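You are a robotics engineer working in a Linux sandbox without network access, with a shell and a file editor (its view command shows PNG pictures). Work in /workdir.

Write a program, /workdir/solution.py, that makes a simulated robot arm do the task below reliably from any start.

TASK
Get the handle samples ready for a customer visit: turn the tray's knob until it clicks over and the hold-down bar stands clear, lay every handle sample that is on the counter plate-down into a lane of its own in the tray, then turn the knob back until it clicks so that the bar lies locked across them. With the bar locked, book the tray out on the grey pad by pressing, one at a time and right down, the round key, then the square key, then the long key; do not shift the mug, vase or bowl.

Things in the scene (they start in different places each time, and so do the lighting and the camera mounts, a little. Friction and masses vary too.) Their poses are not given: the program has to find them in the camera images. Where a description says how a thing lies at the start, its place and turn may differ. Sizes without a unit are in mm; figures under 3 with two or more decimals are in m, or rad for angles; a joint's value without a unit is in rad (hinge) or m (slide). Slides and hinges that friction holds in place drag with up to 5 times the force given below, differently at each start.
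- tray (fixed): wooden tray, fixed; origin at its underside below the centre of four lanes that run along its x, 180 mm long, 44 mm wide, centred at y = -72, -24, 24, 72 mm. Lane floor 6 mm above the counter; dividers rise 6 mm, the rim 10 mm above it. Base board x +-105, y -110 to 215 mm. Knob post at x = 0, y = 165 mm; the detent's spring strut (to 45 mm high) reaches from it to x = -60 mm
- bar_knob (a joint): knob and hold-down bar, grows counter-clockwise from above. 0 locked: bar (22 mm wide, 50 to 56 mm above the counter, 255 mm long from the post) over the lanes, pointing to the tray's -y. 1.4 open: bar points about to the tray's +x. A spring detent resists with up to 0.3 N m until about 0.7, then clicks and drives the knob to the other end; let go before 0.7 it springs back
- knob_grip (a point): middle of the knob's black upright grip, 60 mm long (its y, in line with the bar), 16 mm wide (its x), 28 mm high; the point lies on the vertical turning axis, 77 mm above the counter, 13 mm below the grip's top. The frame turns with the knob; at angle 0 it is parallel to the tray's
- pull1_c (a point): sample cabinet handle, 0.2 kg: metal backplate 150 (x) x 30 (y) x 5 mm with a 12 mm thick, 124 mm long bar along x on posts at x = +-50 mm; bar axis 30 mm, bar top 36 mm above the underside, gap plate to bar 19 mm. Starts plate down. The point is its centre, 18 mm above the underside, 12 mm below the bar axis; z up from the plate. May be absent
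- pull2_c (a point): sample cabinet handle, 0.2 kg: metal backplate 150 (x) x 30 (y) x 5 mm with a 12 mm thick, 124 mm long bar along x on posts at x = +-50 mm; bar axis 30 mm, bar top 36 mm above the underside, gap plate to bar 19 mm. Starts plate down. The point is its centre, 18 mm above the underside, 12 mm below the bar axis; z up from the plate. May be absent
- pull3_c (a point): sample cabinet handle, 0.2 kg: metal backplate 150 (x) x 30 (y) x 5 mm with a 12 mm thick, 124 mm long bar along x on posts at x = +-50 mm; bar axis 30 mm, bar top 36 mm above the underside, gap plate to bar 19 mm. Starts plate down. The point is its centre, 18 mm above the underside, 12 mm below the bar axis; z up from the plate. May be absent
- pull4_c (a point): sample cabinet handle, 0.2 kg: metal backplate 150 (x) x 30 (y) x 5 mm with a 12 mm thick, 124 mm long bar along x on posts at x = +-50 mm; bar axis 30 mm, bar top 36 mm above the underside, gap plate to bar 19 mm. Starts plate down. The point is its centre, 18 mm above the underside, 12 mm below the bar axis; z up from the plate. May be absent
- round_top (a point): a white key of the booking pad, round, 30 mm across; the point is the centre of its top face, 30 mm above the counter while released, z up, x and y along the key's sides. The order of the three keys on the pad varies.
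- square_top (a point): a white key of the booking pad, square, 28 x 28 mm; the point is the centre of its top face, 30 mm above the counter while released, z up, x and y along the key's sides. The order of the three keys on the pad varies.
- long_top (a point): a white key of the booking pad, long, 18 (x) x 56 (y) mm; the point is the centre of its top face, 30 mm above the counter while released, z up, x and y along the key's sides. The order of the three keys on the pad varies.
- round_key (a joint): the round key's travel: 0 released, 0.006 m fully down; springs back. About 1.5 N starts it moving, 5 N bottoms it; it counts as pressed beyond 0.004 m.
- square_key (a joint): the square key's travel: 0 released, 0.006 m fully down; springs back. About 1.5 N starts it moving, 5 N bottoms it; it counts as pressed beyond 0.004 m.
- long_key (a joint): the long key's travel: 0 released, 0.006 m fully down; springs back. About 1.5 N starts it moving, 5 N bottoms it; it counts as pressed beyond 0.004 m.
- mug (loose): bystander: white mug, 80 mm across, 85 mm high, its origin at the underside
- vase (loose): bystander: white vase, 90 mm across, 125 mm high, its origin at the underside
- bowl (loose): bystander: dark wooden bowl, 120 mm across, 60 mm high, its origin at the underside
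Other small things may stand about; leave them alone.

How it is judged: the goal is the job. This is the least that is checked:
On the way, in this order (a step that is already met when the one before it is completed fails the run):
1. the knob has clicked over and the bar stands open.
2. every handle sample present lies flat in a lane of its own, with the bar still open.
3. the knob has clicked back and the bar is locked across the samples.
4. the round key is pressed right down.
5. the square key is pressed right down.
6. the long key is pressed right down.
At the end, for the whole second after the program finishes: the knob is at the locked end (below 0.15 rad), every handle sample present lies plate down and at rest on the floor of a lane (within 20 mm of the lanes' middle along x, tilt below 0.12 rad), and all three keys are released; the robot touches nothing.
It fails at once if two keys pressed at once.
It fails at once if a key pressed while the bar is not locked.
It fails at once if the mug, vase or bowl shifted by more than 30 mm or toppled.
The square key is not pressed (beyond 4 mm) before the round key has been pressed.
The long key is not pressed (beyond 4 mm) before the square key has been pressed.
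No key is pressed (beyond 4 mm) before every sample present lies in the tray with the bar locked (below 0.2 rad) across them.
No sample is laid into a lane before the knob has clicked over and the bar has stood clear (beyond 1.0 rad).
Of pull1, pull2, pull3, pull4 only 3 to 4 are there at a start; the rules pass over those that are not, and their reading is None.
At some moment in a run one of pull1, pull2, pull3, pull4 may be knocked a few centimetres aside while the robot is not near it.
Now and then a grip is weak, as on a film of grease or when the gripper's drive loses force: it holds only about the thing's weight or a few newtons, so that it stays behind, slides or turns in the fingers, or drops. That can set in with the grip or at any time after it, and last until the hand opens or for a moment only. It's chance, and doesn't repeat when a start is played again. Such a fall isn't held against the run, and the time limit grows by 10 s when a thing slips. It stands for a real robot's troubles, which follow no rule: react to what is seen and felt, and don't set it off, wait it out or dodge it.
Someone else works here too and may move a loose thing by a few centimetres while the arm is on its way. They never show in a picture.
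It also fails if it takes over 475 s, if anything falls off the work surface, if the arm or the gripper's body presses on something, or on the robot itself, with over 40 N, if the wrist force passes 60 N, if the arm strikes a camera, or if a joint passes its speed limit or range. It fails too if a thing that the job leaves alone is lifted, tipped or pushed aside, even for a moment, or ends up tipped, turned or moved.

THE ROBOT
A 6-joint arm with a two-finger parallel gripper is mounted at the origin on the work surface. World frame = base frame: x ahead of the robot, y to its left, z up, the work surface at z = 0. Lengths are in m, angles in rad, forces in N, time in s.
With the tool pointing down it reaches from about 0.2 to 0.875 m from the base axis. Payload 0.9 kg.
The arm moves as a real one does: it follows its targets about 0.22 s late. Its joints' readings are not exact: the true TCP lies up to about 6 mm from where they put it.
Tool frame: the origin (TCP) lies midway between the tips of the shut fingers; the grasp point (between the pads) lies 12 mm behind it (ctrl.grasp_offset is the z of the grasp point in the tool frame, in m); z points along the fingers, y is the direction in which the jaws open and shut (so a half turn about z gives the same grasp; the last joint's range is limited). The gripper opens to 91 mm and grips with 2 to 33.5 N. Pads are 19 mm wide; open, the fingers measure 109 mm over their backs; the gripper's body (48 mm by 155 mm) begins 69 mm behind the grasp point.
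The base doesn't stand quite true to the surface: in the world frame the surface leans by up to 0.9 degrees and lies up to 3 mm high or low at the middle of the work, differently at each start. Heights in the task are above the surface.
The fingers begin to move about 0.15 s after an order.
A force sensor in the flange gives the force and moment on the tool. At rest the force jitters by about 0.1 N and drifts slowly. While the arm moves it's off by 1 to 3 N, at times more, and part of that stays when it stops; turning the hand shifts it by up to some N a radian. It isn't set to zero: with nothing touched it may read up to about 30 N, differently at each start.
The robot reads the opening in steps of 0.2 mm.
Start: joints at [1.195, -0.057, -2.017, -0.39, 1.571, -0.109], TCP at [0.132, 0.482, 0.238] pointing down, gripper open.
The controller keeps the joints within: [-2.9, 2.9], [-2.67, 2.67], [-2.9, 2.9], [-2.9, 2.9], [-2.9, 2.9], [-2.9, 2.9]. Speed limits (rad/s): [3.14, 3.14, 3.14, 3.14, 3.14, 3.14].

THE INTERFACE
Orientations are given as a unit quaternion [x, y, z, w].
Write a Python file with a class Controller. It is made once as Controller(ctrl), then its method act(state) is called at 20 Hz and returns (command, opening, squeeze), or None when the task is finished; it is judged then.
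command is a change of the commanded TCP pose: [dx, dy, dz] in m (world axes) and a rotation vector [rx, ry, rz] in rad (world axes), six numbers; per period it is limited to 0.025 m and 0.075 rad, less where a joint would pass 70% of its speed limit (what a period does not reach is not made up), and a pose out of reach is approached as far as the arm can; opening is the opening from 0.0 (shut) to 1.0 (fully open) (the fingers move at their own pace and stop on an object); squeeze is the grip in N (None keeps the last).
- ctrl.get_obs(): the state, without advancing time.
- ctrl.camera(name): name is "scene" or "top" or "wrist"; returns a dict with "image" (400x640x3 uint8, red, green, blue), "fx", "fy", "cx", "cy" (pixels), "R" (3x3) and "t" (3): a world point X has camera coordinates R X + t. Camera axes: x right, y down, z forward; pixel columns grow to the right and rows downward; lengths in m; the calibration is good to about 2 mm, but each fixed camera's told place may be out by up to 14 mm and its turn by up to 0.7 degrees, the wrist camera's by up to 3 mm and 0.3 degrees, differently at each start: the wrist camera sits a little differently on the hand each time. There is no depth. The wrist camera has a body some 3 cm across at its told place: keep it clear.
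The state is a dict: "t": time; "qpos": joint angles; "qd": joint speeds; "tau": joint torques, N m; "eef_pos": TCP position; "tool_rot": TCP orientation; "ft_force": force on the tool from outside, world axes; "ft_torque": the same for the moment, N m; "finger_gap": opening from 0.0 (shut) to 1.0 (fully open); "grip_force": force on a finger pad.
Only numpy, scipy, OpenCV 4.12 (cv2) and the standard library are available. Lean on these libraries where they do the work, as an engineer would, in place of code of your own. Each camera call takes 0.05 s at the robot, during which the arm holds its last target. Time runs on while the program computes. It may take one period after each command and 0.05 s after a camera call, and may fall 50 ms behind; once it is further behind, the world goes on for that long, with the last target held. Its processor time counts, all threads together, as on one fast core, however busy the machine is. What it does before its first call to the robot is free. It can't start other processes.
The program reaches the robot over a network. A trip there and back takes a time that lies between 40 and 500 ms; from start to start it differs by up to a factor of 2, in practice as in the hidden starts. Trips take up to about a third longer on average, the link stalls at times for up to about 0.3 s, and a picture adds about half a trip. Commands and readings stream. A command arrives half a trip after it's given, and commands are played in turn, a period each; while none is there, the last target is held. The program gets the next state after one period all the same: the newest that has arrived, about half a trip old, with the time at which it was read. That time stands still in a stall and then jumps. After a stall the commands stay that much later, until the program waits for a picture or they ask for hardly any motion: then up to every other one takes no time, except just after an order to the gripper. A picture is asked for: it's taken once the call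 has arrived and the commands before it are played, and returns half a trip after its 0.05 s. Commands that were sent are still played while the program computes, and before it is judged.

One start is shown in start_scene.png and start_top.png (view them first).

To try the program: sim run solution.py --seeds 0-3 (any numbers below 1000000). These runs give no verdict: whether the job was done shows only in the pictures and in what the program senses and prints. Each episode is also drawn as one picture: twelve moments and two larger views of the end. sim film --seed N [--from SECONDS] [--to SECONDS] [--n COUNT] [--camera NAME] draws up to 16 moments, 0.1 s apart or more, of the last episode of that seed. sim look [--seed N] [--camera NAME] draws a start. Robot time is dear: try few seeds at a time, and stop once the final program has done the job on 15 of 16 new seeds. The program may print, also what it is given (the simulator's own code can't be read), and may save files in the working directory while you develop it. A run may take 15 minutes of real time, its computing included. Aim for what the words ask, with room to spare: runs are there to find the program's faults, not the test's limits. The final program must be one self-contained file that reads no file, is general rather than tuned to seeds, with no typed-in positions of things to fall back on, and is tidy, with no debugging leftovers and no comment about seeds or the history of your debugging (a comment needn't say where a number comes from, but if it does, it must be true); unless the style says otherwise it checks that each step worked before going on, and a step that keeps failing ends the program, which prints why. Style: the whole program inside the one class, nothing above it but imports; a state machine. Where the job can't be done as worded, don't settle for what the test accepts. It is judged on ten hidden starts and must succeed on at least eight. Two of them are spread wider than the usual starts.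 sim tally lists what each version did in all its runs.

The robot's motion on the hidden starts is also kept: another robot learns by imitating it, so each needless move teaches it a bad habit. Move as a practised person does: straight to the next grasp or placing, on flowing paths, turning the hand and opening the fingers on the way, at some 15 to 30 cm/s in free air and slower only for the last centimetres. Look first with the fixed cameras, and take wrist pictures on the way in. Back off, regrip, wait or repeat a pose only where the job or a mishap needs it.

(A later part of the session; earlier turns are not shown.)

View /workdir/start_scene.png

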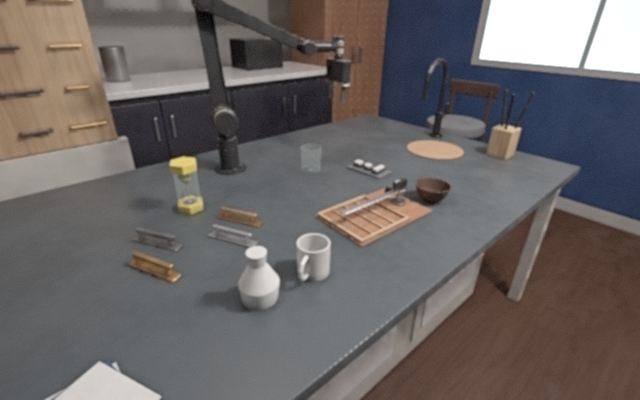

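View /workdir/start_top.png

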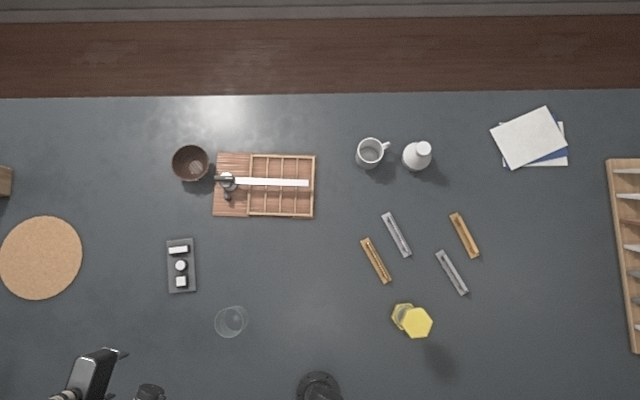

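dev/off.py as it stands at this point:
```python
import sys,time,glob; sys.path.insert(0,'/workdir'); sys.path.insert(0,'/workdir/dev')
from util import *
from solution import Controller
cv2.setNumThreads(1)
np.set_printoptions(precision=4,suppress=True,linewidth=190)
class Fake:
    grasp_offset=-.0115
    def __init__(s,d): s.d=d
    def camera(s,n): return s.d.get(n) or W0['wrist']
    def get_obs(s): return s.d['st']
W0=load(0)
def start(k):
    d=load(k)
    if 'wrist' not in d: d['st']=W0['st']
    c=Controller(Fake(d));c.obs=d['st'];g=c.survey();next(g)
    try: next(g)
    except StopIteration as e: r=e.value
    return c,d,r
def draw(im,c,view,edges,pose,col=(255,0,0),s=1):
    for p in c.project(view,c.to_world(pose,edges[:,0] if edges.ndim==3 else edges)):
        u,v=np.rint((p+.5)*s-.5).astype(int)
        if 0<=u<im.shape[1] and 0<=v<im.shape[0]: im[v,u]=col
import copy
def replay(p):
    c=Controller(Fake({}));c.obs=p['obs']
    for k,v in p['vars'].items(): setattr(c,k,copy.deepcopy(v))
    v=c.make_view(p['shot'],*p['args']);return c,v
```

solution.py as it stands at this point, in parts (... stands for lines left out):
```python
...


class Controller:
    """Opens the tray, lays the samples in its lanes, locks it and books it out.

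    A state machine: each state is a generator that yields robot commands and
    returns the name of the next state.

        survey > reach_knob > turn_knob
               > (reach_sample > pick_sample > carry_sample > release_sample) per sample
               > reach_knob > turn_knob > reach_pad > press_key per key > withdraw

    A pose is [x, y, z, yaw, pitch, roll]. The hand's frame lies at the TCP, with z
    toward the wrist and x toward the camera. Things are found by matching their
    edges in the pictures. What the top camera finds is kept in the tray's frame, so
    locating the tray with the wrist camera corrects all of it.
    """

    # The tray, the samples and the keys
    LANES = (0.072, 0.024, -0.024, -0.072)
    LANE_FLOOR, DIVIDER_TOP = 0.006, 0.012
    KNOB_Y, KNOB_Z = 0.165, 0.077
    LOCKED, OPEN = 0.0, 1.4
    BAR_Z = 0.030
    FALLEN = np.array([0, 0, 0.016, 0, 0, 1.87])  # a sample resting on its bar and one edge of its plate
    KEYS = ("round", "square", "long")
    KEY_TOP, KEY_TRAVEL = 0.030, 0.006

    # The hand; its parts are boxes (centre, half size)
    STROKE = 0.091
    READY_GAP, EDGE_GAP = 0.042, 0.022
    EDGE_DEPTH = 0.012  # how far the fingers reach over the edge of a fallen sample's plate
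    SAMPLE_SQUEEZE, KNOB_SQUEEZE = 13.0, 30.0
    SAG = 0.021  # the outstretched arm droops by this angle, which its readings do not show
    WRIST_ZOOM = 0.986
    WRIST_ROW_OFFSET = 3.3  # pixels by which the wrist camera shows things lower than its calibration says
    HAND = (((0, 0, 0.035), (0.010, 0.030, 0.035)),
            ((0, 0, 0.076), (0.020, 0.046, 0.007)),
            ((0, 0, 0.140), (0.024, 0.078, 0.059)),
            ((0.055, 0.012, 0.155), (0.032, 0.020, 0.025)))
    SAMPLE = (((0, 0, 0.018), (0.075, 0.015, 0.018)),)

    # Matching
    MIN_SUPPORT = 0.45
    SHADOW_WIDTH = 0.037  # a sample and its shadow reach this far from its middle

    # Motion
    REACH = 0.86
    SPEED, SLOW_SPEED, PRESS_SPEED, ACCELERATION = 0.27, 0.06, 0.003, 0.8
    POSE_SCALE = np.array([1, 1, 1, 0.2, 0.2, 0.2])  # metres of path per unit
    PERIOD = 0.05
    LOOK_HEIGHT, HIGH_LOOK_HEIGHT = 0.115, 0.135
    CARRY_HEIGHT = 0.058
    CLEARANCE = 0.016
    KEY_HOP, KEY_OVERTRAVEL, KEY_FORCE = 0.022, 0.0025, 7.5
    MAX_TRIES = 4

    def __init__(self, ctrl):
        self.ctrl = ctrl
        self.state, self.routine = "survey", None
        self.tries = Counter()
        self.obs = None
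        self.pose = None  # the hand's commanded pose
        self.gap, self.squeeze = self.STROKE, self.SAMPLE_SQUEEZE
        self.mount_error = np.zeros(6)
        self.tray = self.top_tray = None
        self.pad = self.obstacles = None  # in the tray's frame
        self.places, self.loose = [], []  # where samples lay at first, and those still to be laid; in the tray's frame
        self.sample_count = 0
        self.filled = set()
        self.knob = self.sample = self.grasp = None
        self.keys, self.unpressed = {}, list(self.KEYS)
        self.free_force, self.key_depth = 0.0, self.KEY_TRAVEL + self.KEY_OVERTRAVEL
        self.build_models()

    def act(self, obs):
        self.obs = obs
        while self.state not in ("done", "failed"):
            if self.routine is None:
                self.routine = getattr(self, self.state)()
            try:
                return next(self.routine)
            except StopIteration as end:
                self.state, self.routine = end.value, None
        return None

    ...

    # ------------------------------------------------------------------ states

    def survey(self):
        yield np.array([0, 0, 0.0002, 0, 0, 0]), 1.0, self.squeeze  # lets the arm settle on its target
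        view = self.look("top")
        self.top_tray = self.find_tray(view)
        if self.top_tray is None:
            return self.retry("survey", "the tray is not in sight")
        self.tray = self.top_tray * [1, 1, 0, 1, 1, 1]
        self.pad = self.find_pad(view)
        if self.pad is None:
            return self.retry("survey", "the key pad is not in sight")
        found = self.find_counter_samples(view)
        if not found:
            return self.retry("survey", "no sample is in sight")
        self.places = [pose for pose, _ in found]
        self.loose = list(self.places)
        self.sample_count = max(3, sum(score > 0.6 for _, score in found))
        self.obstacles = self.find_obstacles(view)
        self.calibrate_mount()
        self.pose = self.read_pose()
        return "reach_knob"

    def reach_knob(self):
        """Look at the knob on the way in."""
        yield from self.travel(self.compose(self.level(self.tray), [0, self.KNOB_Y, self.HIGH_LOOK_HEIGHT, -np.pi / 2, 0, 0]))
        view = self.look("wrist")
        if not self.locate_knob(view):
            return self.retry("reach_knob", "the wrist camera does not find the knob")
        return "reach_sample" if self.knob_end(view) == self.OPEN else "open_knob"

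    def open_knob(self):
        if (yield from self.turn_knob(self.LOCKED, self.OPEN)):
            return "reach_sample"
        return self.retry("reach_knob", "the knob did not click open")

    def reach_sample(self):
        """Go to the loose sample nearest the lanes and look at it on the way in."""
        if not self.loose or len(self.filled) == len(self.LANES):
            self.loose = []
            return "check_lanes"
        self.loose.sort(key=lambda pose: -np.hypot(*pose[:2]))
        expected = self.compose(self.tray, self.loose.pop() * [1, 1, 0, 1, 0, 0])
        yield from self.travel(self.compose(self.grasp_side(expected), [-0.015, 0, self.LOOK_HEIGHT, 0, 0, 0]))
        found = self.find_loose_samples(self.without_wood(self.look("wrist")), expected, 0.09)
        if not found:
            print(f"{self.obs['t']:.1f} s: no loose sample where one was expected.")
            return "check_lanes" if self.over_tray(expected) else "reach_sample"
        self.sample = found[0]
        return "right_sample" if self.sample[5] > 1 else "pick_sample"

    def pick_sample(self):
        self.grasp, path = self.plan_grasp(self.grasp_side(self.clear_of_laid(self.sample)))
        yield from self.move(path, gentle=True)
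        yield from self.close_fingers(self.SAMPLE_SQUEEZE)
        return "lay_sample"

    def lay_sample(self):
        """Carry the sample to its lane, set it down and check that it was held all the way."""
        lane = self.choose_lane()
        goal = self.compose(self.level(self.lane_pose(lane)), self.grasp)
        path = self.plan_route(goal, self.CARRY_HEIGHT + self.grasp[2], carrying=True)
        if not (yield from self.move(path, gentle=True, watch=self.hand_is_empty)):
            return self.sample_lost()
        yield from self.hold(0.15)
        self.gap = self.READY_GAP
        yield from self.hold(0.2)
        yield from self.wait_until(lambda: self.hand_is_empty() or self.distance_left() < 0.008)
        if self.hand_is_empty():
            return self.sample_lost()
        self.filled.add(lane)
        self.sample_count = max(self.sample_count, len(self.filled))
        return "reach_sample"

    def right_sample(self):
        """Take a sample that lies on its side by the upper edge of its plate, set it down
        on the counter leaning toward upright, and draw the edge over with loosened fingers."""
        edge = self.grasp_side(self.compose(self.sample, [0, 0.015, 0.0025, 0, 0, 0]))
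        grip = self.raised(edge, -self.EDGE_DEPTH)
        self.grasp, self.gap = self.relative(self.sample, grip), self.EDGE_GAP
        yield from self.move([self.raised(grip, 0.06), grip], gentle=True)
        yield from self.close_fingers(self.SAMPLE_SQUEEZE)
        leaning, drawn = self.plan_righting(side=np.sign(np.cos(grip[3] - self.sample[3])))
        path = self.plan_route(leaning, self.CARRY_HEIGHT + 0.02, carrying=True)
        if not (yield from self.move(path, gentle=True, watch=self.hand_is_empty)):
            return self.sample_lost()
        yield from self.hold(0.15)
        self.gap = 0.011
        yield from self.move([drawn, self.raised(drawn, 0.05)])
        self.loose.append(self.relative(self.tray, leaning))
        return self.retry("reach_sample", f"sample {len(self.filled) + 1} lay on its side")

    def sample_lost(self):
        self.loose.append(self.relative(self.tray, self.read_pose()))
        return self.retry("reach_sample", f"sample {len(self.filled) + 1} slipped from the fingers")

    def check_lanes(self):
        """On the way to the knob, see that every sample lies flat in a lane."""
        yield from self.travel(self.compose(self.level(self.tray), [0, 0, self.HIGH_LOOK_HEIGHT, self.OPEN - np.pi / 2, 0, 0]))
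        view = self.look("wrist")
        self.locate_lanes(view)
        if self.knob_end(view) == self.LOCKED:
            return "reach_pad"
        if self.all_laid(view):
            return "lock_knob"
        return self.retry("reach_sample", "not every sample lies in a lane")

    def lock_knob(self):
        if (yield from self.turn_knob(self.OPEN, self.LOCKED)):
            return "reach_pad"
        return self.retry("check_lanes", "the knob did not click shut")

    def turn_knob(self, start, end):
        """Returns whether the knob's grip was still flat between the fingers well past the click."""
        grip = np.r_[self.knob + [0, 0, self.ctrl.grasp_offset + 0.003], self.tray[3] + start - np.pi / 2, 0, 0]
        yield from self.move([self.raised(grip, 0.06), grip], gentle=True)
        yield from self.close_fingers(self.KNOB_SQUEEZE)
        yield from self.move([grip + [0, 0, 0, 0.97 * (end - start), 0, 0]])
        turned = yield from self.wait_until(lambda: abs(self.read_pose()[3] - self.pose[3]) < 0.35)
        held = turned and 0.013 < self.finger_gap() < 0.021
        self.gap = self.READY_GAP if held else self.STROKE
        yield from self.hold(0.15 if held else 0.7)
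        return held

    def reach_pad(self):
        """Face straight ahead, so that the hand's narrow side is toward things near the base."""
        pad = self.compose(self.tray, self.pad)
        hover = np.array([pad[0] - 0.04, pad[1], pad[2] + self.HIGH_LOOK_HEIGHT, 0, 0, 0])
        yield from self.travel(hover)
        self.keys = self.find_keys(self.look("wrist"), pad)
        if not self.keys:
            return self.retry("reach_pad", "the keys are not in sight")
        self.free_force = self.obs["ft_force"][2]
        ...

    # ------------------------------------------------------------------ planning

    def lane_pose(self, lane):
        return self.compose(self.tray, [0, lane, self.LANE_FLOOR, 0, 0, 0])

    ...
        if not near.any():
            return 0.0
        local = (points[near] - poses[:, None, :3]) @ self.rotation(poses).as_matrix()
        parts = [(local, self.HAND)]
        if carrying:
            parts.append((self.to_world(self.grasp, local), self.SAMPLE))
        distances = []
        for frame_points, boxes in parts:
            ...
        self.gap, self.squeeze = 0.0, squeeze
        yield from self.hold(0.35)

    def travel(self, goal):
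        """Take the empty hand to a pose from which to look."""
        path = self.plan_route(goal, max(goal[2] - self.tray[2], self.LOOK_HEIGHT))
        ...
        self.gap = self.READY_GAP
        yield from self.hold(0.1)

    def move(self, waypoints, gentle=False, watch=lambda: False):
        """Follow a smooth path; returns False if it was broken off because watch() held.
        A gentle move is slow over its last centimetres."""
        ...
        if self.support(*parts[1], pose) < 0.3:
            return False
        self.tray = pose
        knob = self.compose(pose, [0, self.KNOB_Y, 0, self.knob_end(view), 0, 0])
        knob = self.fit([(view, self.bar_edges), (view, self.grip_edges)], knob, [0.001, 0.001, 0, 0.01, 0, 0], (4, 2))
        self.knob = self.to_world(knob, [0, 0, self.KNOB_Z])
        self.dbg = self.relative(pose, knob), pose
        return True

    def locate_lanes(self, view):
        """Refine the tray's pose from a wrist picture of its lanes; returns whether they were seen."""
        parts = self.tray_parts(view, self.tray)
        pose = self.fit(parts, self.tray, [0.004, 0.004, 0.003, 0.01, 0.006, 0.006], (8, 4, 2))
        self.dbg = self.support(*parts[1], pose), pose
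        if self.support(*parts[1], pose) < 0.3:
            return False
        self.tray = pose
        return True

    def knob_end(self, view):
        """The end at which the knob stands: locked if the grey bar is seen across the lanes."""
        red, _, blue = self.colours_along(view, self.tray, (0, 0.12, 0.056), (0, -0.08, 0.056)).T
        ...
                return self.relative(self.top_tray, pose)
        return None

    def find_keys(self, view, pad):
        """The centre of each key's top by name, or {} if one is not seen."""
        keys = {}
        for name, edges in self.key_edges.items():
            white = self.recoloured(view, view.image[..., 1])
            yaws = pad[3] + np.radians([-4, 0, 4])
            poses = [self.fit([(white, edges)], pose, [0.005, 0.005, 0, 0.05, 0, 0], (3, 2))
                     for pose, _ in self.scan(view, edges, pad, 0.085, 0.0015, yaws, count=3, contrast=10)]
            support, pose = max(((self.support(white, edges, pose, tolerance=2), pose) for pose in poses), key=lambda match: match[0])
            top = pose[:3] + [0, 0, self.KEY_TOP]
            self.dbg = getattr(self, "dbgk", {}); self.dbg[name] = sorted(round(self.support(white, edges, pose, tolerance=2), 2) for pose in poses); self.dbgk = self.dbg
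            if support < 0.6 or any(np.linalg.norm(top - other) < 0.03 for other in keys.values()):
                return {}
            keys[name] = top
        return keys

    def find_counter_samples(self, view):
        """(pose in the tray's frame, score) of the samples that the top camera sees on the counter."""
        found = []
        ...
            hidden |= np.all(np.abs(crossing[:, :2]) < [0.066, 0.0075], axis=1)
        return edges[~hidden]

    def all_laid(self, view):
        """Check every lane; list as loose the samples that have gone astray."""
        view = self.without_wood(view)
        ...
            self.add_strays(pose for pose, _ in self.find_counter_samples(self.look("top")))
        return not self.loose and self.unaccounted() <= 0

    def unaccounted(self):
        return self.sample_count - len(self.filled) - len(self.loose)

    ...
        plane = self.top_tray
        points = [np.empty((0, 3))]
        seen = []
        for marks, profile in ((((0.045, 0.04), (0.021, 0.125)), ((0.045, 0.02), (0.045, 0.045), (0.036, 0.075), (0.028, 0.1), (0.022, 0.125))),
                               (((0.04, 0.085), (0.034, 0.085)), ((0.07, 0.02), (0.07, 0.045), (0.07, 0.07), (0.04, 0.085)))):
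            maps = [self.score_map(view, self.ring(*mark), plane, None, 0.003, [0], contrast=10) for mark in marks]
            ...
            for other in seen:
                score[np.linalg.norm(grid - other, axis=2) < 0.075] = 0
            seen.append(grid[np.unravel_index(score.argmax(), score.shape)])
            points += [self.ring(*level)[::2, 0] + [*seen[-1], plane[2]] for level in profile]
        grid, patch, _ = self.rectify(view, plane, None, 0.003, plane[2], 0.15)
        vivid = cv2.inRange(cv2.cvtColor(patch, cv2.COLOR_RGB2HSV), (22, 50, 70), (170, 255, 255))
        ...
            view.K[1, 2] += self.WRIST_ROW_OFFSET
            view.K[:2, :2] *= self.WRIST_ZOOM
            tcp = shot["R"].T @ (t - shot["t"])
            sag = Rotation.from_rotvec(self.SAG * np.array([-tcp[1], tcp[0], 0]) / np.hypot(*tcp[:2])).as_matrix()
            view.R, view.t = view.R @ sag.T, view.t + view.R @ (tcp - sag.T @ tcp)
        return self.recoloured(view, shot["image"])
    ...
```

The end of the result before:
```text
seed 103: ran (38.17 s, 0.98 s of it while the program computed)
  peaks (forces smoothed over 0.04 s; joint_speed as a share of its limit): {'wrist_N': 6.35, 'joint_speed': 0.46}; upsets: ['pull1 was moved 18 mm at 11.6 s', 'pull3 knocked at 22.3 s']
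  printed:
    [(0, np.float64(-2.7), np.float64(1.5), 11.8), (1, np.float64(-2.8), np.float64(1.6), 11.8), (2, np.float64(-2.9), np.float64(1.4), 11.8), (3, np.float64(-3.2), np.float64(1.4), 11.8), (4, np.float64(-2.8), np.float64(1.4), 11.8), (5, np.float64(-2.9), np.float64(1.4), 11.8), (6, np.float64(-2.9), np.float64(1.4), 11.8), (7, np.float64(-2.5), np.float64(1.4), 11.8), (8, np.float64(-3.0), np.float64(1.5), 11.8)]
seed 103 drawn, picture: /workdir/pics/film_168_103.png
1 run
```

```bash
cd /workdir/dev && python3 - <<'P'
from off import *
np.set_printoptions(precision=1)
for k in 't99 t103 d3 d6 d95 110 118 129'.split():
    L,P=readlog(k);o=[]
    for p in P[2:]:
        c,v=replay(p);r=c.read_pose();d=c.relative(c.pose,r);o.append(f"{np.linalg.norm(d[:3])*1e3:.1f}/{np.linalg.norm(d[3:])*1e3:.0f}")
    print(k,*o)
R=[]
for k in range(140):
    c,d,r=start(k);H=[c.compose(c.tray,h) for h in c.loose];pad=c.compose(c.tray,c.pad);kn=c.compose(c.tray,[0,.165,0,0,0,0])
    R.append([min(np.hypot(*h[:2]) for h in H),max(np.hypot(*h[:2]) for h in H),pad[0],pad[1],np.hypot(*pad[:2]),np.hypot(*kn[:2]),c.tray[3],min(h[0] for h in H),min(h[1] for h in H),pad[3]])
np.set_printoptions(precision=2);R=np.array(R);print('hmin hmax padx pady padr knobr yaw hx hy padyaw');print(R.min(0));print(R.max(0))
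P
```

```text
t99 0.3/1 0.5/2 0.4/0 1.0/7 1.5/4 0.6/3 0.4/3 1.1/9 0.9/4 0.9/5 1.2/5
t103 0.1/0 0.8/1 1.0/2 0.9/7 0.8/2 1.0/3 0.7/2 1.4/4 1.3/3 0.5/4
d3 0.4/1 1.4/2 0.9/3 0.8/3 1.0/3 1.7/1 0.8/3 1.2/3 0.5/4
d6 1.0/4 1.8/1 1.2/2 1.0/3 1.6/2 1.0/2 1.5/3 1.7/1 0.4/2 0.2/1 1.3/1 1.7/1 1.9/2 1.4/1 0.0/0
d95 0.8/3 1.8/5 1.2/4 1.3/2 0.8/6 1.5/0 1.5/1 1.1/1 1.1/1 2.0/1 1.5/6 0.4/1 0.4/1 0.7/3 0.9/3 0.3/1 1.2/2 0.8/1 0.0/0
110 0.8/3 1.2/2 0.8/3 3.1/5 2.5/6 1.1/5
118 1.1/4 0.5/3 1.0/3 0.9/2 0.7/1 1.1/2 1.1/7
129 1.4/6 2.3/5 1.0/3 1.5/6 1.7/4 1.5/3 0.8/4
hmin hmax padx pady padr knobr yaw hx hy padyaw
[ 0.42  0.59  0.36  0.25  0.44  0.44 -0.2   0.32 -0.55 -0.8 ]
[ 0.64  0.73  0.63  0.51  0.69  0.73  0.2   0.52 -0.32  0.63]
```

```bash
cd /workdir && cp solution.py dev/solution_pre_tidy.py && python3 - <<'P'
s=open('solution.py').read()
def rep(a,b):
    global s
    assert s.count(a)==1,(a,s.count(a))
    s=s.replace(a,b)
def between(a,b,new):
    global s
    i=s.index(a);j=s.index(b,i);s=s[:i]+new+s[j:]
between('    """Opens the tray','    def act(self','''    """Opens the tray, lays the samples in its lanes, locks it and books it out.

    A state machine: each state is a generator that yields robot commands and
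    returns the name of the next state.

        survey > reach_knob > turn_knob
               > (reach_sample > pick_sample > lay_sample) per sample
               > check_lanes > turn_knob > reach_pad > press_key per key > withdraw

    After a mishap it goes back to the state that looks at the thing; right_sample
    stands up a sample that has fallen on its side.

    A pose is [x, y, z, yaw, pitch, roll]. The hand's frame lies at the TCP, with z
    toward the wrist and x toward the camera. Things are found by matching their
    edges in the pictures. What the top camera finds is kept in the tray's frame, so
    locating the tray with the wrist camera corrects all of it.
    """

    # The things; boxes are (centre, half size) and rings are (radius, height)
    LANES = (0.072, 0.024, -0.024, -0.072)
    LANE_FLOOR, DIVIDER_TOP = 0.006, 0.012
    KNOB_Y, KNOB_Z = 0.165, 0.077
    LOCKED, OPEN = 0.0, 1.4
    FEWEST_SAMPLES = 3
    BAR_Z = 0.030
    SAMPLE_BOXES = (((0, 0, 0.018), (0.075, 0.015, 0.018)),)
    FALLEN = np.array([0, 0, 0.016, 0, 0, 1.87])  # a sample resting on its bar and one edge of its plate
    KEYS = ("round", "square", "long")
    KEY_TOP, KEY_TRAVEL = 0.030, 0.006
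    VASE_MARKS = ((0.045, 0.04), (0.021, 0.125))
    VASE_RINGS = ((0.045, 0.02), (0.045, 0.045), (0.036, 0.075), (0.028, 0.1), (0.022, 0.125))
    MUG_MARKS = ((0.04, 0.085), (0.034, 0.085))
    MUG_RINGS = ((0.07, 0.02), (0.07, 0.045), (0.07, 0.07), (0.04, 0.085))  # with the handle at any side

    # The hand
    STROKE, READY_GAP = 0.091, 0.042
    SAMPLE_SQUEEZE, KNOB_SQUEEZE = 13.0, 30.0
    HAND_BOXES = (((0, 0, 0.035), (0.010, 0.030, 0.035)),
                  ((0, 0, 0.076), (0.020, 0.046, 0.007)),
                  ((0, 0, 0.140), (0.024, 0.078, 0.059)),
                  ((0.055, 0.012, 0.155), (0.032, 0.020, 0.025)))

    # Corrections to the wrist camera's calibration that are the same at every start
    WRIST_SAG = 0.021  # tilt toward the base
    WRIST_ZOOM = 0.986  # factor on the focal length
    WRIST_ROW_OFFSET = 3.3  # shift of the principal point, in pixels

    # Matching
    MIN_SUPPORT = 0.45
    SHADOW_WIDTH = 0.037  # a sample and its shadow reach this far from its middle

    # Motion
    REACH = 0.86
    SPEED, SLOW_SPEED, PRESS_SPEED, ACCELERATION = 0.27, 0.06, 0.003, 0.8
    POSE_SCALE = np.array([1, 1, 1, 0.2, 0.2, 0.2])  # metres of path per unit
    PERIOD = 0.05
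    LOOK_HEIGHT, HIGH_LOOK_HEIGHT, CARRY_HEIGHT = 0.115, 0.135, 0.058
    CLEARANCE = 0.016
    KEY_HOP, KEY_OVERTRAVEL, KEY_FORCE = 0.022, 0.0025, 7.5
    MAX_TRIES = 4

    def __init__(self, ctrl):
        self.ctrl = ctrl
        self.state, self.routine = "survey", None
        self.tries = Counter()
        self.obs = None
        self.pose = None  # the hand's commanded pose
        self.gap, self.squeeze = self.STROKE, self.SAMPLE_SQUEEZE
        self.mount, self.mount_error = None, np.zeros(6)
        self.tray = self.top_tray = None
        self.knob = None
        self.knob_angle, self.knob_goal = self.LOCKED, self.OPEN  # the angle is None while in doubt
        self.pad = self.obstacles = None  # in the tray's frame
        self.places, self.loose = [], []  # where samples lay, and those still to be laid; in the tray's frame
        self.sample_count, self.filled = 0, set()
        self.sample = self.grasp = None
        self.keys, self.unpressed = {}, list(self.KEYS)
        self.free_force, self.key_depth = 0.0, self.KEY_TRAVEL + self.KEY_OVERTRAVEL
        self.build_models()

''')
between('    def survey(self):','    def reach_pad(self):','''    def survey(self):
        """Find everything with the top camera."""
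        yield np.array([0, 0, 0.0002, 0, 0, 0]), 1.0, self.squeeze  # lets the arm settle on its target
        view = self.look("top")
        self.top_tray = self.find_tray(view)
        if self.top_tray is None:
            return self.retry("survey", "the tray is not in sight")
        self.tray = self.top_tray * [1, 1, 0, 1, 1, 1]
        self.pad = self.find_pad(view)
        if self.pad is None:
            return self.retry("survey", "the key pad is not in sight")
        found = self.find_counter_samples(view)
        if not found:
            return self.retry("survey", "no sample is in sight")
        self.places = [pose for pose, _ in found]
        self.loose = list(self.places)
        self.sample_count = max(self.FEWEST_SAMPLES, sum(score > 0.6 for _, score in found))
        self.obstacles = self.find_obstacles(view)
        self.calibrate_mount()
        self.pose = self.read_pose()
        return "reach_knob"

    def reach_knob(self):
        """Look at the knob on the way in."""
        view = yield from self.look_from(self.above_tray(self.KNOB_Y, self.LOCKED))
        if self.knob_angle is None:
            self.knob_angle = self.knob_end(view)
        if self.knob_angle == self.knob_goal:
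            return self.after_knob()
        if not self.locate_knob(view):
            return self.retry("reach_knob", "the wrist camera does not find the knob")
        return "turn_knob"

    def turn_knob(self):
        """Turn the knob to its other end; its grip must still be flat between the fingers well past the click."""
        yaw = self.tray[3] + self.knob_angle - np.pi / 2
        grip = np.r_[self.knob + [0, 0, self.ctrl.grasp_offset + 0.003], yaw, 0, 0]
        yield from self.move([self.raised(grip, 0.06), grip], gentle=True)
        yield from self.close_fingers(self.KNOB_SQUEEZE)
        yield from self.move([grip + [0, 0, 0, 0.97 * (self.knob_goal - self.knob_angle), 0, 0]])
        turned = yield from self.wait_until(lambda: abs(self.read_pose()[3] - self.pose[3]) < 0.35)
        if turned and 0.013 < self.finger_gap() < 0.021:
            self.knob_angle, self.gap = self.knob_goal, self.READY_GAP
            yield from self.hold(0.15)
            return self.after_knob()
        self.knob_angle, self.gap = None, self.STROKE
        yield from self.hold(0.7)
        return self.retry("reach_knob", f"the knob did not click {'open' if self.knob_goal == self.OPEN else 'shut'}")

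    def after_knob(self):
        return "reach_sample" if self.knob_goal == self.OPEN else "reach_pad"

    def reach_sample(self):
        """Go to the loose sample nearest the lanes and look at it on the way in."""
        if not self.loose or self.tray_is_full():
            return "check_lanes"
        self.loose.sort(key=lambda pose: -np.hypot(*pose[:2]))
        expected = self.compose(self.tray, self.loose.pop() * [1, 1, 0, 1, 0, 0])
        view = yield from self.look_from(self.compose(self.grasp_side(expected), [-0.015, 0, self.LOOK_HEIGHT, 0, 0, 0]))
        found = self.find_loose_samples(self.without_wood(view), expected, 0.09)
        if not found or self.tray_is_full():
            print(f"{self.obs['t']:.1f} s: no loose sample where one was expected.")
            return "check_lanes" if self.over_tray(expected) else "reach_sample"
        self.sample = found[0]
        return "right_sample" if self.sample[5] > 1 else "pick_sample"

    def pick_sample(self):
        """Close on the sample's bar; the grip is checked while it is carried."""
        self.grasp, path = self.plan_grasp(self.grasp_side(self.clear_of_laid(self.sample)))
        yield from self.move(path, gentle=True)
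        yield from self.close_fingers(self.SAMPLE_SQUEEZE)
        return "lay_sample"

    def lay_sample(self):
        """Carry the sample to its lane, set it down and check that it was held all the way."""
        lane = self.choose_lane()
        goal = self.compose(self.level(self.lane_pose(lane)), self.grasp)
        if not (yield from self.carry(goal, self.grasp[2])):
            return self.sample_lost()
        self.gap = self.READY_GAP
        yield from self.hold(0.2)
        yield from self.wait_until(lambda: self.hand_is_empty() or self.distance_left() < 0.008)
        if self.hand_is_empty():
            return self.sample_lost()
        self.filled.add(lane)
        self.sample_count = max(self.sample_count, len(self.filled))
        return "reach_sample"

    def right_sample(self):
        """Take a sample that lies on its side by the upper edge of its plate, set it down
        on the counter leaning toward upright, and draw the edge over with loosened fingers."""
        edge = self.grasp_side(self.compose(self.sample, [0, 0.015, 0.0025, 0, 0, 0]))
        grip = self.raised(edge, -0.012)
        self.grasp, self.gap = self.relative(self.sample, grip), 0.022
        yield from self.move([self.raised(grip, 0.06), grip], gentle=True)
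        yield from self.close_fingers(self.SAMPLE_SQUEEZE)
        leaning, drawn = self.plan_righting(side=np.sign(np.cos(grip[3] - self.sample[3])))
        if not (yield from self.carry(leaning, 0.02)):
            return self.sample_lost()
        self.gap = 0.011
        yield from self.move([drawn, self.raised(drawn, 0.05)])
        self.loose.append(self.relative(self.tray, leaning))
        return self.retry("reach_sample", f"sample {len(self.filled) + 1} lay on its side")

    def sample_lost(self):
        self.loose.append(self.relative(self.tray, self.read_pose()))
        return self.retry("reach_sample", f"sample {len(self.filled) + 1} slipped from the fingers")

    def check_lanes(self):
        """On the way to the knob, see that every sample lies flat in a lane."""
        view = yield from self.look_from(self.above_tray(0, self.OPEN))
        self.locate_lanes(view)
        self.take_stock(self.without_wood(view))
        if self.loose or self.unaccounted() > 0:
            return self.retry("reach_sample", "not every sample lies in a lane")
        self.knob_goal = self.LOCKED
        return "turn_knob"

''')
rep('''        yield from self.travel(hover)
        self.keys = self.find_keys(self.look("wrist"), pad)
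''','''        view = yield from self.look_from(hover)
        self.keys = self.find_keys(view, pad)
''')
rep('''"""Face straight ahead, so that the hand's narrow side is toward things near the base."""''','''"""Look at the keys on the way in, the hand's narrow side toward things near the base."""''')
rep('''    def lane_pose(self, lane):''','''    def above_tray(self, y, knob_angle):
        """A pose to look from, the hand already turned to take the knob at an angle."""
        return self.compose(self.level(self.tray), [0, y, self.HIGH_LOOK_HEIGHT, knob_angle - np.pi / 2, 0, 0])

    def tray_is_full(self):
        return len(self.filled) == len(self.LANES)

    def lane_pose(self, lane):''')
between('    def travel(self, goal):','    def move(self','''    def look_from(self, goal):
        """Take the empty hand to a pose and return the wrist camera's view from there."""
        self.gap = max(self.gap, self.READY_GAP)
        yield from self.move(self.plan_route(goal, max(goal[2] - self.tray[2], self.LOOK_HEIGHT)), gentle=True)
        self.gap = self.READY_GAP
        yield from self.hold(0.1)
        view = self.look("wrist")
        error = self.relative(self.pose, self.read_pose())
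        if np.linalg.norm(error * self.POSE_SCALE) > 0.012:  # a limit of the arm has cut commands short
            self.pose = self.compose(self.pose, error)
        return view

    def carry(self, goal, hang):
        """Set down a sample that hangs so far below the TCP; returns False if it was lost on the way."""
        path = self.plan_route(goal, self.CARRY_HEIGHT + hang, carrying=True)
        held = yield from self.move(path, gentle=True, watch=self.hand_is_empty)
        if held:
            yield from self.hold(0.15)
        return held

''')
between('    def all_laid(self','    def unaccounted','''    def take_stock(self, view):
        """Check every lane, and list as loose the samples that have gone astray."""
        booked, self.filled = self.filled, {lane for lane in self.LANES if self.lies_in_lane(view, lane)}
        if self.tray_is_full():
            self.loose = []
        if self.unaccounted() > 0:
            self.add_strays(self.relative(self.tray, pose) for pose in self.find_loose_samples(view, self.tray, 0.13))
        if self.unaccounted() > 0 and any(map(self.on_tray, self.loose)):
            self.filled |= booked  # a stray can hide a laid sample
        if self.unaccounted() > 0:
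            self.add_strays(pose for pose, _ in self.find_counter_samples(self.look("top")))

''')
rep("self.KNOB_Y, 0, self.knob_end(view), 0, 0]","self.KNOB_Y, 0, self.knob_angle, 0, 0]")
between('    def locate_lanes(self','    def knob_end','''    def locate_lanes(self, view):
        """Refine the tray's pose from a wrist picture of its lanes."""
        parts = self.tray_parts(view, self.tray)
        pose = self.fit(parts, self.tray, [0.004, 0.004, 0.003, 0.01, 0.006, 0.006], (8, 4, 2))
        if self.support(*parts[1], pose) > 0.3:
            self.tray = pose

''')
between('    def find_keys(self','    def find_counter_samples','''    def find_keys(self, view, pad):
        """The centre of each key's top by name, or {} if one is not seen."""
        white = self.recoloured(view, view.image[..., 1])
        yaws = pad[3] + np.radians([-4, 0, 4])
        keys = {}
        for name, edges in self.key_edges.items():
            poses = [self.fit([(white, edges)], pose, [0.005, 0.005, 0, 0.05, 0, 0], (3, 2))
                     for pose, _ in self.scan(view, edges, pad, 0.085, 0.0015, yaws, count=3, contrast=10)]
            supports = [self.support(white, edges, pose, tolerance=2) for pose in poses]
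            top = poses[np.argmax(supports)][:3] + [0, 0, self.KEY_TOP]
            if max(supports) < 0.6 or any(np.linalg.norm(top - other) < 0.03 for other in keys.values()):
                return {}
            keys[name] = top
        return keys

''')
between('        for marks, profile in ((((0.045','            maps = [','''        for marks, rings in ((self.VASE_MARKS, self.VASE_RINGS), (self.MUG_MARKS, self.MUG_RINGS)):
''')
rep("self.ring(*level)[::2, 0] + [*seen[-1], plane[2]] for level in profile","self.ring(*ring)[::2, 0] + [*seen[-1], plane[2]] for ring in rings")
rep("self.HAND)]","self.HAND_BOXES)]");rep("self.SAMPLE))","self.SAMPLE_BOXES))");rep("self.SAG *","self.WRIST_SAG *")
s='\n'.join(l for l in s.split('\n') if 'self.dbg' not in l)
open('solution.py','w').write(s)
P
grep -n "dbg\|travel(\|EDGE_\|NARROW" solution.py; awk 'length>120{print FILENAME":"NR": "length}' solution.py; sed -n '/planning/,$p' solution.py | sed -n '1,20p;150,480p'
```

```text
solution.py:171: 121
solution.py:483: 127
solution.py:552: 125
solution.py:761: 122
solution.py:804: 126
solution.py:825: 122
solution.py:856: 121
solution.py:865: 133
    # ------------------------------------------------------------------ planning

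    def above_tray(self, y, knob_angle):
        """A pose to look from, the hand already turned to take the knob at an angle."""
        return self.compose(self.level(self.tray), [0, y, self.HIGH_LOOK_HEIGHT, knob_angle - np.pi / 2, 0, 0])

    def tray_is_full(self):
        return len(self.filled) == len(self.LANES)

    def lane_pose(self, lane):
        return self.compose(self.tray, [0, lane, self.LANE_FLOOR, 0, 0, 0])

    def choose_lane(self):
        """Fill from the far side, so that no sample is carried over another."""
        free = [lane for lane in self.LANES if lane not in self.filled]
        free = free[-(len(self.loose) + 1):]
        if self.grasp[4] and free[0] == self.LANES[0] and len(free) > 1:
            return free[1]  # a leaning hand hangs too low beside the knob
        return free[0]

            if watch():
                return False
        return True

    def curve(self, waypoints):
        """Evenly spaced poses from the commanded pose through the waypoints, corners rounded."""
        points = [self.pose * self.POSE_SCALE]
        for waypoint in waypoints:
            if np.linalg.norm(waypoint * self.POSE_SCALE - points[-1]) > 0.003:
                points.append(waypoint * self.POSE_SCALE)
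        points[max(len(points) - 1, 1):] = [waypoints[-1] * self.POSE_SCALE]
        line = [points[0]]
        u = np.linspace(0, 1, 24)[:, None]
        for i in range(1, len(points) - 1):
            ends = []
            for j in (i - 1, i + 1):
                leg = points[j] - points[i]
                share = 0.65 if j in (0, len(points) - 1) else 0.5
                ends.append(points[i] + leg * min(share, 0.08 / (np.linalg.norm(leg) + 1e-9)))
            line.extend((1 - u) ** 2 * ends[0] + 2 * u * (1 - u) * points[i] + u ** 2 * ends[1])
        line = np.array(line + [points[-1]])
        along = np.r_[0, np.cumsum(np.linalg.norm(np.diff(line, axis=0), axis=1))]
        even = np.linspace(0, along[-1], int(along[-1] / 0.003) + 5)
        return self.interpolate(even, along, line) / self.POSE_SCALE

    def timed(self, poses, gentle):
        """Resample a curve to one pose per period, within the speed and acceleration limits."""
        scaled = poses * self.POSE_SCALE
        step = np.linalg.norm(scaled[1] - scaled[0]) + 1e-6
        along = step * np.arange(len(poses))
        bend = np.linalg.norm(np.diff(scaled, 2, axis=0), axis=1) / step ** 2
        limit = np.minimum(np.r_[0, 1.5 * self.ACCELERATION / (bend + 1e-6), 0], self.SPEED ** 2)
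        if gentle:
            limit = np.where(along > along[-1] - 0.015, np.minimum(limit, self.SLOW_SPEED ** 2), limit)
        speed = np.sqrt((limit + 2 * self.ACCELERATION * np.abs(along[:, None] - along)).min(axis=1))
        times = np.r_[0, np.cumsum(2 * step / (speed[1:] + speed[:-1]))]
        ticks = np.linspace(0, times[-1], int(times[-1] / self.PERIOD) + 2)[1:]
        return self.interpolate(ticks, times, poses)

    def finger_gap(self):
        return self.obs["finger_gap"] * self.STROKE

    def hand_is_empty(self):
        return self.finger_gap() < 0.003

    def distance_left(self):
        return np.linalg.norm(self.obs["eef_pos"] - self.pose[:3])

    def read_pose(self):
        turn = Rotation.from_quat(self.obs["tool_rot"]) * Rotation.from_euler("x", np.pi)
        return np.r_[self.obs["eef_pos"], turn.as_euler("ZYX")]

    # ------------------------------------------------------------------ finding things

    def find_tray(self, view):
        (pose, score), = self.scan(view, self.board_edges, np.zeros(3), None, 0.006, np.radians(np.arange(-60, 61, 4)))
        if score < 0.3:
            return None
        return self.fit([(self.wood_view(view), self.outline_edges)], pose, [0.02, 0.02, 0.01, 0.1, 0, 0], (4, 2))

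    def tray_parts(self, view, pose):
        """The tray's outline, and those top edges of its light rim and dividers that face away from the camera."""
        edges = self.to_world(pose, self.lane_edges)
        inward = np.cross([0, 0, 1], edges[:, 1] - edges[:, 0])
        to_camera = -view.R.T @ view.t - edges[:, 0]
        away = (inward * to_camera).sum(axis=1) > -0.02 * np.linalg.norm(inward, axis=1)
        return [(self.wood_view(view), self.outline_edges), (self.recoloured(view, view.image[..., 1]), self.lane_edges[away])]

    def locate_knob(self, view):
        """Find the tray and the knob's axis in a wrist picture; returns whether they were seen."""
        parts = self.tray_parts(view, self.tray)
        (pose, _), = self.scan(*parts[0], self.tray, 0.045, 0.004, self.tray[3] + np.radians([-2, 0, 2]))
        spread = [0.02, 0.02, 0.01, 0.05, 0.006, 0.006]
        pose = self.fit(parts[:1], pose, spread, (16, 8))
        pose = self.fit(parts, pose, spread, (4, 2))
        if self.support(*parts[1], pose) < 0.3:
            return False
        self.tray = pose
        knob = self.compose(pose, [0, self.KNOB_Y, 0, self.knob_angle, 0, 0])
        knob = self.fit([(view, self.bar_edges), (view, self.grip_edges)], knob, [0.001, 0.001, 0, 0.01, 0, 0], (4, 2))
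        self.knob = self.to_world(knob, [0, 0, self.KNOB_Z])
        return True

    def locate_lanes(self, view):
        """Refine the tray's pose from a wrist picture of its lanes."""
        parts = self.tray_parts(view, self.tray)
        pose = self.fit(parts, self.tray, [0.004, 0.004, 0.003, 0.01, 0.006, 0.006], (8, 4, 2))
        if self.support(*parts[1], pose) > 0.3:
            self.tray = pose

    def knob_end(self, view):
        """The end at which the knob stands: locked if the grey bar is seen across the lanes."""
        red, _, blue = self.colours_along(view, self.tray, (0, 0.12, 0.056), (0, -0.08, 0.056)).T
        return self.LOCKED if np.mean(red - blue < 25) > 0.7 else self.OPEN

    def find_pad(self, view):
        yaws = np.radians(np.arange(-90, 90, 5))
        for pose, score in self.scan(view, self.pad_edges, self.top_tray, None, 0.004, yaws, count=6):
            if score > 0.5 and not self.on_tray(self.relative(self.top_tray, pose)):
                pose = self.fit([(view, self.pad_edges)], pose, [0.01, 0.01, 0, 0.1, 0, 0], (2, 1.5))
                return self.relative(self.top_tray, pose)
        return None

    def find_keys(self, view, pad):
        """The centre of each key's top by name, or {} if one is not seen."""
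        white = self.recoloured(view, view.image[..., 1])
        yaws = pad[3] + np.radians([-4, 0, 4])
        keys = {}
        for name, edges in self.key_edges.items():
            poses = [self.fit([(white, edges)], pose, [0.005, 0.005, 0, 0.05, 0, 0], (3, 2))
                     for pose, _ in self.scan(view, edges, pad, 0.085, 0.0015, yaws, count=3, contrast=10)]
            supports = [self.support(white, edges, pose, tolerance=2) for pose in poses]
            top = poses[np.argmax(supports)][:3] + [0, 0, self.KEY_TOP]
            if max(supports) < 0.6 or any(np.linalg.norm(top - other) < 0.03 for other in keys.values()):
                return {}
            keys[name] = top
        return keys

    def find_counter_samples(self, view):
        """(pose in the tray's frame, score) of the samples that the top camera sees on the counter."""
        found = []
        yaws = np.radians(np.arange(-90, 90, 4))
        for pose, score in self.scan(view, self.sample_edges, self.top_tray, None, 0.003, yaws, count=60):
            local = self.relative(self.top_tray, pose)
            on_pad = np.all(np.abs(self.relative(self.pad, local)[:2]) < [0.1, 0.06])
            if (score > 0.5 and not on_pad and not self.on_tray(local)
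                    and not any(self.overlaps(other, local) for other, _ in found)):
                found.append((local, score))
        return found[:len(self.LANES)]

    def find_loose_samples(self, view, centre, radius):
        """The samples that a wrist picture shows around a place, fallen ones and nearer ones first.
        Any that lie flat in a lane are booked as laid instead."""
        yaws = np.radians(np.arange(-90, 90, 4))
        fits = [self.fit_sample(view, self.raised(pose, self.DIVIDER_TOP * self.over_tray(pose)), 0.009)
                for pose, score in self.scan(view, self.sample_edges, centre, radius, 0.003, yaws, count=12) if score > 0.35]
        seen, loose = [], []
        for support, pose in sorted(fits, key=lambda fit: -fit[0]):
            width = 0.022 if self.over_tray(pose) else self.SHADOW_WIDTH
            wood = ~self.colours_along(view, pose, (-0.072, 0, 0.015), (0.072, 0, 0.015)).any(axis=1)
            if (support > self.MIN_SUPPORT and wood.sum() < 9
                    and not any(self.overlaps(other, pose, width) for other in seen)):
                seen.append(pose)
                lanes = [lane for lane in self.LANES if self.within_lane(pose, lane)]
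                self.filled.update(lanes)
                if not lanes:
                    loose.append(pose)
        loose.sort(key=lambda pose: np.linalg.norm((pose - centre)[:2]))
        after_mishap = self.tries or not loose
        return (self.find_fallen_samples(view, centre, radius) if after_mishap else []) + loose

    def find_fallen_samples(self, view, centre, radius):
        """The best match, if any, of a sample that lies on its side; its +y edge is up."""
        model = self.to_world(self.FALLEN, np.vstack([self.side_bar, self.side_posts]))
        parts = [(view, edges) for edges in (self.upper_edge, self.side_bar, self.side_posts)]
        yaws = np.radians(np.arange(-180, 180, 4))
        matches = []
        for pose, _ in self.scan(view, model, centre, radius, 0.002, yaws, count=6, contrast=10):
            pose = self.raised(self.compose(pose, self.FALLEN), self.LANE_FLOOR * self.over_tray(pose))
            pose = self.fit(parts, pose, [0.01, 0.01, 0, 0.05, 0, 0.15], (6, 4, 2))
            matches.append((min(self.support(*part, pose, tolerance=2.2) for part in parts), pose))
        support, pose = max(matches, key=lambda match: match[0])
        return [pose] if support > 0.68 else []

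    def fit_sample(self, view, pose, radius):
        """A sample's exact pose from a rough one, and how well the worst of its plate's four edges shows."""
        yaws = pose[3] + np.radians(np.arange(-3, 3.1, 1.5))
        (pose, _), = self.scan(view, self.sample_edges, pose, radius, 0.0012, yaws, contrast=15)
        camera = self.relative(pose, np.r_[-view.R.T @ view.t, 0, 0, 0])[:3]
        sides, ends = ([(view, part) for part in (self.beside_bar(edges, camera) for edges in group) if len(part) > 3]
                       for group in (self.plate_sides, self.plate_ends))
        pose = self.fit(ends, pose, [0.01, 0.01, 0.003, 0, 0, 0], (10, 5, 3))
        pose = self.fit(sides + ends, pose, [0.01, 0.01, 0, 0.1, 0, 0], (4, 3))
        return min(self.support(*part, pose, tolerance=2.2, if_hidden=1) for part in sides + ends), pose

    @staticmethod
    def beside_bar(edges, camera):
        """Those of a plate's edge points that the sample's own bar does not hide from the camera."""
        rays = camera - edges[:, 0]
        hidden = np.zeros(len(edges), bool)
        for z in (0.024, 0.036):
            crossing = edges[:, 0] + rays * (z - edges[:, 0, 2:]) / rays[:, 2:]
            hidden |= np.all(np.abs(crossing[:, :2]) < [0.066, 0.0075], axis=1)
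        return edges[~hidden]

    def take_stock(self, view):
        """Check every lane, and list as loose the samples that have gone astray."""
        booked, self.filled = self.filled, {lane for lane in self.LANES if self.lies_in_lane(view, lane)}
        if self.tray_is_full():
            self.loose = []
        if self.unaccounted() > 0:
            self.add_strays(self.relative(self.tray, pose) for pose in self.find_loose_samples(view, self.tray, 0.13))
        if self.unaccounted() > 0 and any(map(self.on_tray, self.loose)):
            self.filled |= booked  # a stray can hide a laid sample
        if self.unaccounted() > 0:
            self.add_strays(pose for pose, _ in self.find_counter_samples(self.look("top")))

    def unaccounted(self):
        return self.sample_count - len(self.filled) - len(self.loose)

    def add_strays(self, poses):
        for pose in poses:
            if self.unaccounted() > 0 and not any(self.overlaps(other, pose) for other in self.loose):
                self.loose.append(pose)

    def lies_in_lane(self, view, lane):
        support, pose = self.fit_sample(view, self.lane_pose(lane), 0.017)
        return support > self.MIN_SUPPORT and self.within_lane(pose, lane)

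    def within_lane(self, sample, lane):
        """Whether the plate is between the lane's walls, to within what the camera can tell."""
        x, y, _, yaw = self.relative(self.lane_pose(lane), sample)[:4]
        return abs(x) < 0.018 and abs(y) + 0.075 * abs(np.sin(yaw)) < 0.009

    def overlaps(self, sample, other, width=SHADOW_WIDTH):
        """Whether a match is only a sample's shadow or its own edges again."""
        return np.all(np.abs(self.relative(self.level(sample), other)[:2]) < [0.085, width])

    def over_tray(self, pose):
        return self.on_tray(self.relative(self.tray, pose))

    @staticmethod
    def on_tray(local):
        return abs(local[0]) < 0.11 and -0.115 < local[1] < 0.22

    def find_obstacles(self, view):
        """Points, in the tray's frame, on the vase, the mug and any brightly coloured thing."""
        plane = self.top_tray
        points = [np.empty((0, 3))]
        seen = []
        for marks, rings in ((self.VASE_MARKS, self.VASE_RINGS), (self.MUG_MARKS, self.MUG_RINGS)):
            maps = [self.score_map(view, self.ring(*mark), plane, None, 0.003, [0], contrast=10) for mark in marks]
            grid, score = maps[0][0], (maps[0][1] + maps[1][1]) / 2
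            for other in seen:
                score[np.linalg.norm(grid - other, axis=2) < 0.075] = 0
            seen.append(grid[np.unravel_index(score.argmax(), score.shape)])
            points += [self.ring(*ring)[::2, 0] + [*seen[-1], plane[2]] for ring in rings]
        grid, patch, _ = self.rectify(view, plane, None, 0.003, plane[2], 0.15)
        vivid = cv2.inRange(cv2.cvtColor(patch, cv2.COLOR_RGB2HSV), (22, 50, 70), (170, 255, 255))
        vivid = cv2.morphologyEx(vivid, cv2.MORPH_CLOSE, np.ones((5, 5)))
        for contour in cv2.findContours(vivid, cv2.RETR_EXTERNAL, cv2.CHAIN_APPROX_NONE)[0]:
            if min(cv2.minAreaRect(contour)[1]) > 16:
                outline = grid[contour[::3, 0, 1], contour[::3, 0, 0]]
                points += [np.c_[outline, np.full(len(outline), z)] for z in np.arange(0.02, 0.2, 0.04)]
        return self.rotation(plane).inv().apply(np.vstack(points) - plane[:3])

    def calibrate_mount(self):
        """Find how the wrist camera really sits on the hand, from where it sees the fingers."""
        view = self.look("wrist", mask_hand=False)
        hand = self.read_pose()
        view.R, view.t = view.R @ self.rotation(hand).as_matrix(), view.R @ hand[:3] + view.t
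        shifts = np.array(list(product(np.arange(-0.004, 0.0041, 0.0005), repeat=3)))
        offsets = np.arange(-30, 31)
        pixels, normals, strength = self.edge_profiles(view, self.finger_edges, offsets)
        moved = self.project(view, self.finger_edges[:, 0] + shifts[:, None]) - pixels
        index = np.clip(np.rint((moved * normals).sum(axis=2)).astype(int) + 30, 0, 60)
        best = shifts[self.saturate(strength)[np.arange(len(pixels)), index].mean(axis=1).argmax()]
        error = self.fit([(view, self.finger_edges)], np.r_[best, 0, 0, 0], [0.002] * 3 + [0.003] * 3, (3, 2, 2))
        if self.support(view, self.finger_edges, error) > 0.5:
            self.mount_error = error
        self.mount = (view.R, view.t)

    # ------------------------------------------------------------------ edge matching

    def look(self, camera, mask_hand=True):
        """Take a picture; a wrist picture gets the mount's correction and the hand masked out."""
        gap = self.finger_gap()
        shot = self.ctrl.camera(camera)
        self.obs = self.ctrl.get_obs()
        return self.make_view(shot, camera == "wrist" and mask_hand, gap)

    def wood_view(self, view):
        """The view in red minus blue, where the tray is bright on a dark ground."""
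        return self.recoloured(view, cv2.transform(view.image, np.array([[1.0, 0, -1, 64]])))

    def without_wood(self, view):
        """The view with the tray's wood blacked out, so that its grain, dividers and shadows make no edges."""
        red, green, blue = cv2.split(np.log(cv2.GaussianBlur(view.image.astype(np.float32), (0, 0), 0.7) + 12))
        steel, brass = red - green < 0.095, green - blue - 0.6 * (red - green) > 0.175
        metal = cv2.morphologyEx((steel | brass).astype(np.uint8), cv2.MORPH_OPEN, np.ones((7, 7)))
        outline = self.to_world(self.tray, self.outline_edges[:, 0])
        outline = outline[(outline @ view.R.T + view.t)[:, 2] > 0.05]
        board = np.zeros_like(metal)
        if len(outline):
            cv2.fillConvexPoly(board, cv2.convexHull(self.project(view, outline).astype(np.int32)), 1)
        return self.recoloured(view, view.image * (metal | 1 - board)[..., None])

    @staticmethod
    def recoloured(view, image):
        """The same view with another image. In a one-channel image, an edge only counts
        if it is bright on the left of the model's edge, seen from above."""
        smooth = cv2.GaussianBlur(image.astype(np.float32), (0, 0), 0.7)
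        dx, dy = (cv2.Sobel(smooth, -1, *order, scale=1 / 8) for order in ((1, 0), (0, 1)))
        return SimpleNamespace(R=view.R, t=view.t, K=view.K, clear=view.clear, image=image, dx=dx, dy=dy)

    def make_view(self, shot, on_hand, gap):
        view = SimpleNamespace(
            R=shot["R"], t=shot["t"],
            K=np.array([[shot["fx"], 0, shot["cx"]], [0, shot["fy"], shot["cy"]], [0, 0, 1]]),
            clear=np.ones(shot["image"].shape[:2], np.uint8))
        if on_hand:
            R, t = self.mount
            mount = SimpleNamespace(K=view.K, R=R @ self.rotation(self.mount_error).as_matrix(),
                                    t=R @ self.mount_error[:3] + t)
            correction = mount.R @ R.T
            view.R, view.t = correction @ view.R, correction @ (view.t - t) + mount.t
            boxes = [((-0.02, 0.021), (-0.09, 0.09), (0.087, 0.12))]
            for side in (-1, 1):
                boxes += [((-0.011, 0.011), side * (gap / 2 + np.array([-0.002, 0.009])), (-0.001, 0.07)),
                          ((-0.017, 0.017), side * (gap / 2 + np.array([-0.004, 0.03])), (0.07, 0.09))]
            for box in boxes:
                corners = self.project(mount, np.array(list(product(*box))))
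                cv2.fillConvexPoly(view.clear, cv2.convexHull(corners.astype(np.int32)), 0)
            view.K[1, 2] += self.WRIST_ROW_OFFSET
            view.K[:2, :2] *= self.WRIST_ZOOM
            tcp = shot["R"].T @ (t - shot["t"])
            sag = Rotation.from_rotvec(self.WRIST_SAG * np.array([-tcp[1], tcp[0], 0]) / np.hypot(*tcp[:2])).as_matrix()
            view.R, view.t = view.R @ sag.T, view.t + view.R @ (tcp - sag.T @ tcp)
        return self.recoloured(view, shot["image"])

    @staticmethod
    def project(view, points):
        image = (points @ view.R.T + view.t) @ view.K.T
        return image[..., :2] / image[..., 2:]

    def colours_along(self, view, pose, start, end):
        """The colours seen along a line that is given in a pose's frame."""
        pixels = self.project(view, self.to_world(pose, self.line(start, end, 0.002)[:, 0]))[None].astype(np.float32)
        seen = cv2.remap(view.clear, pixels, None, cv2.INTER_NEAREST)[0] > 0
        return cv2.remap(view.image, pixels, None, cv2.INTER_NEAREST)[0, seen].astype(float)
```

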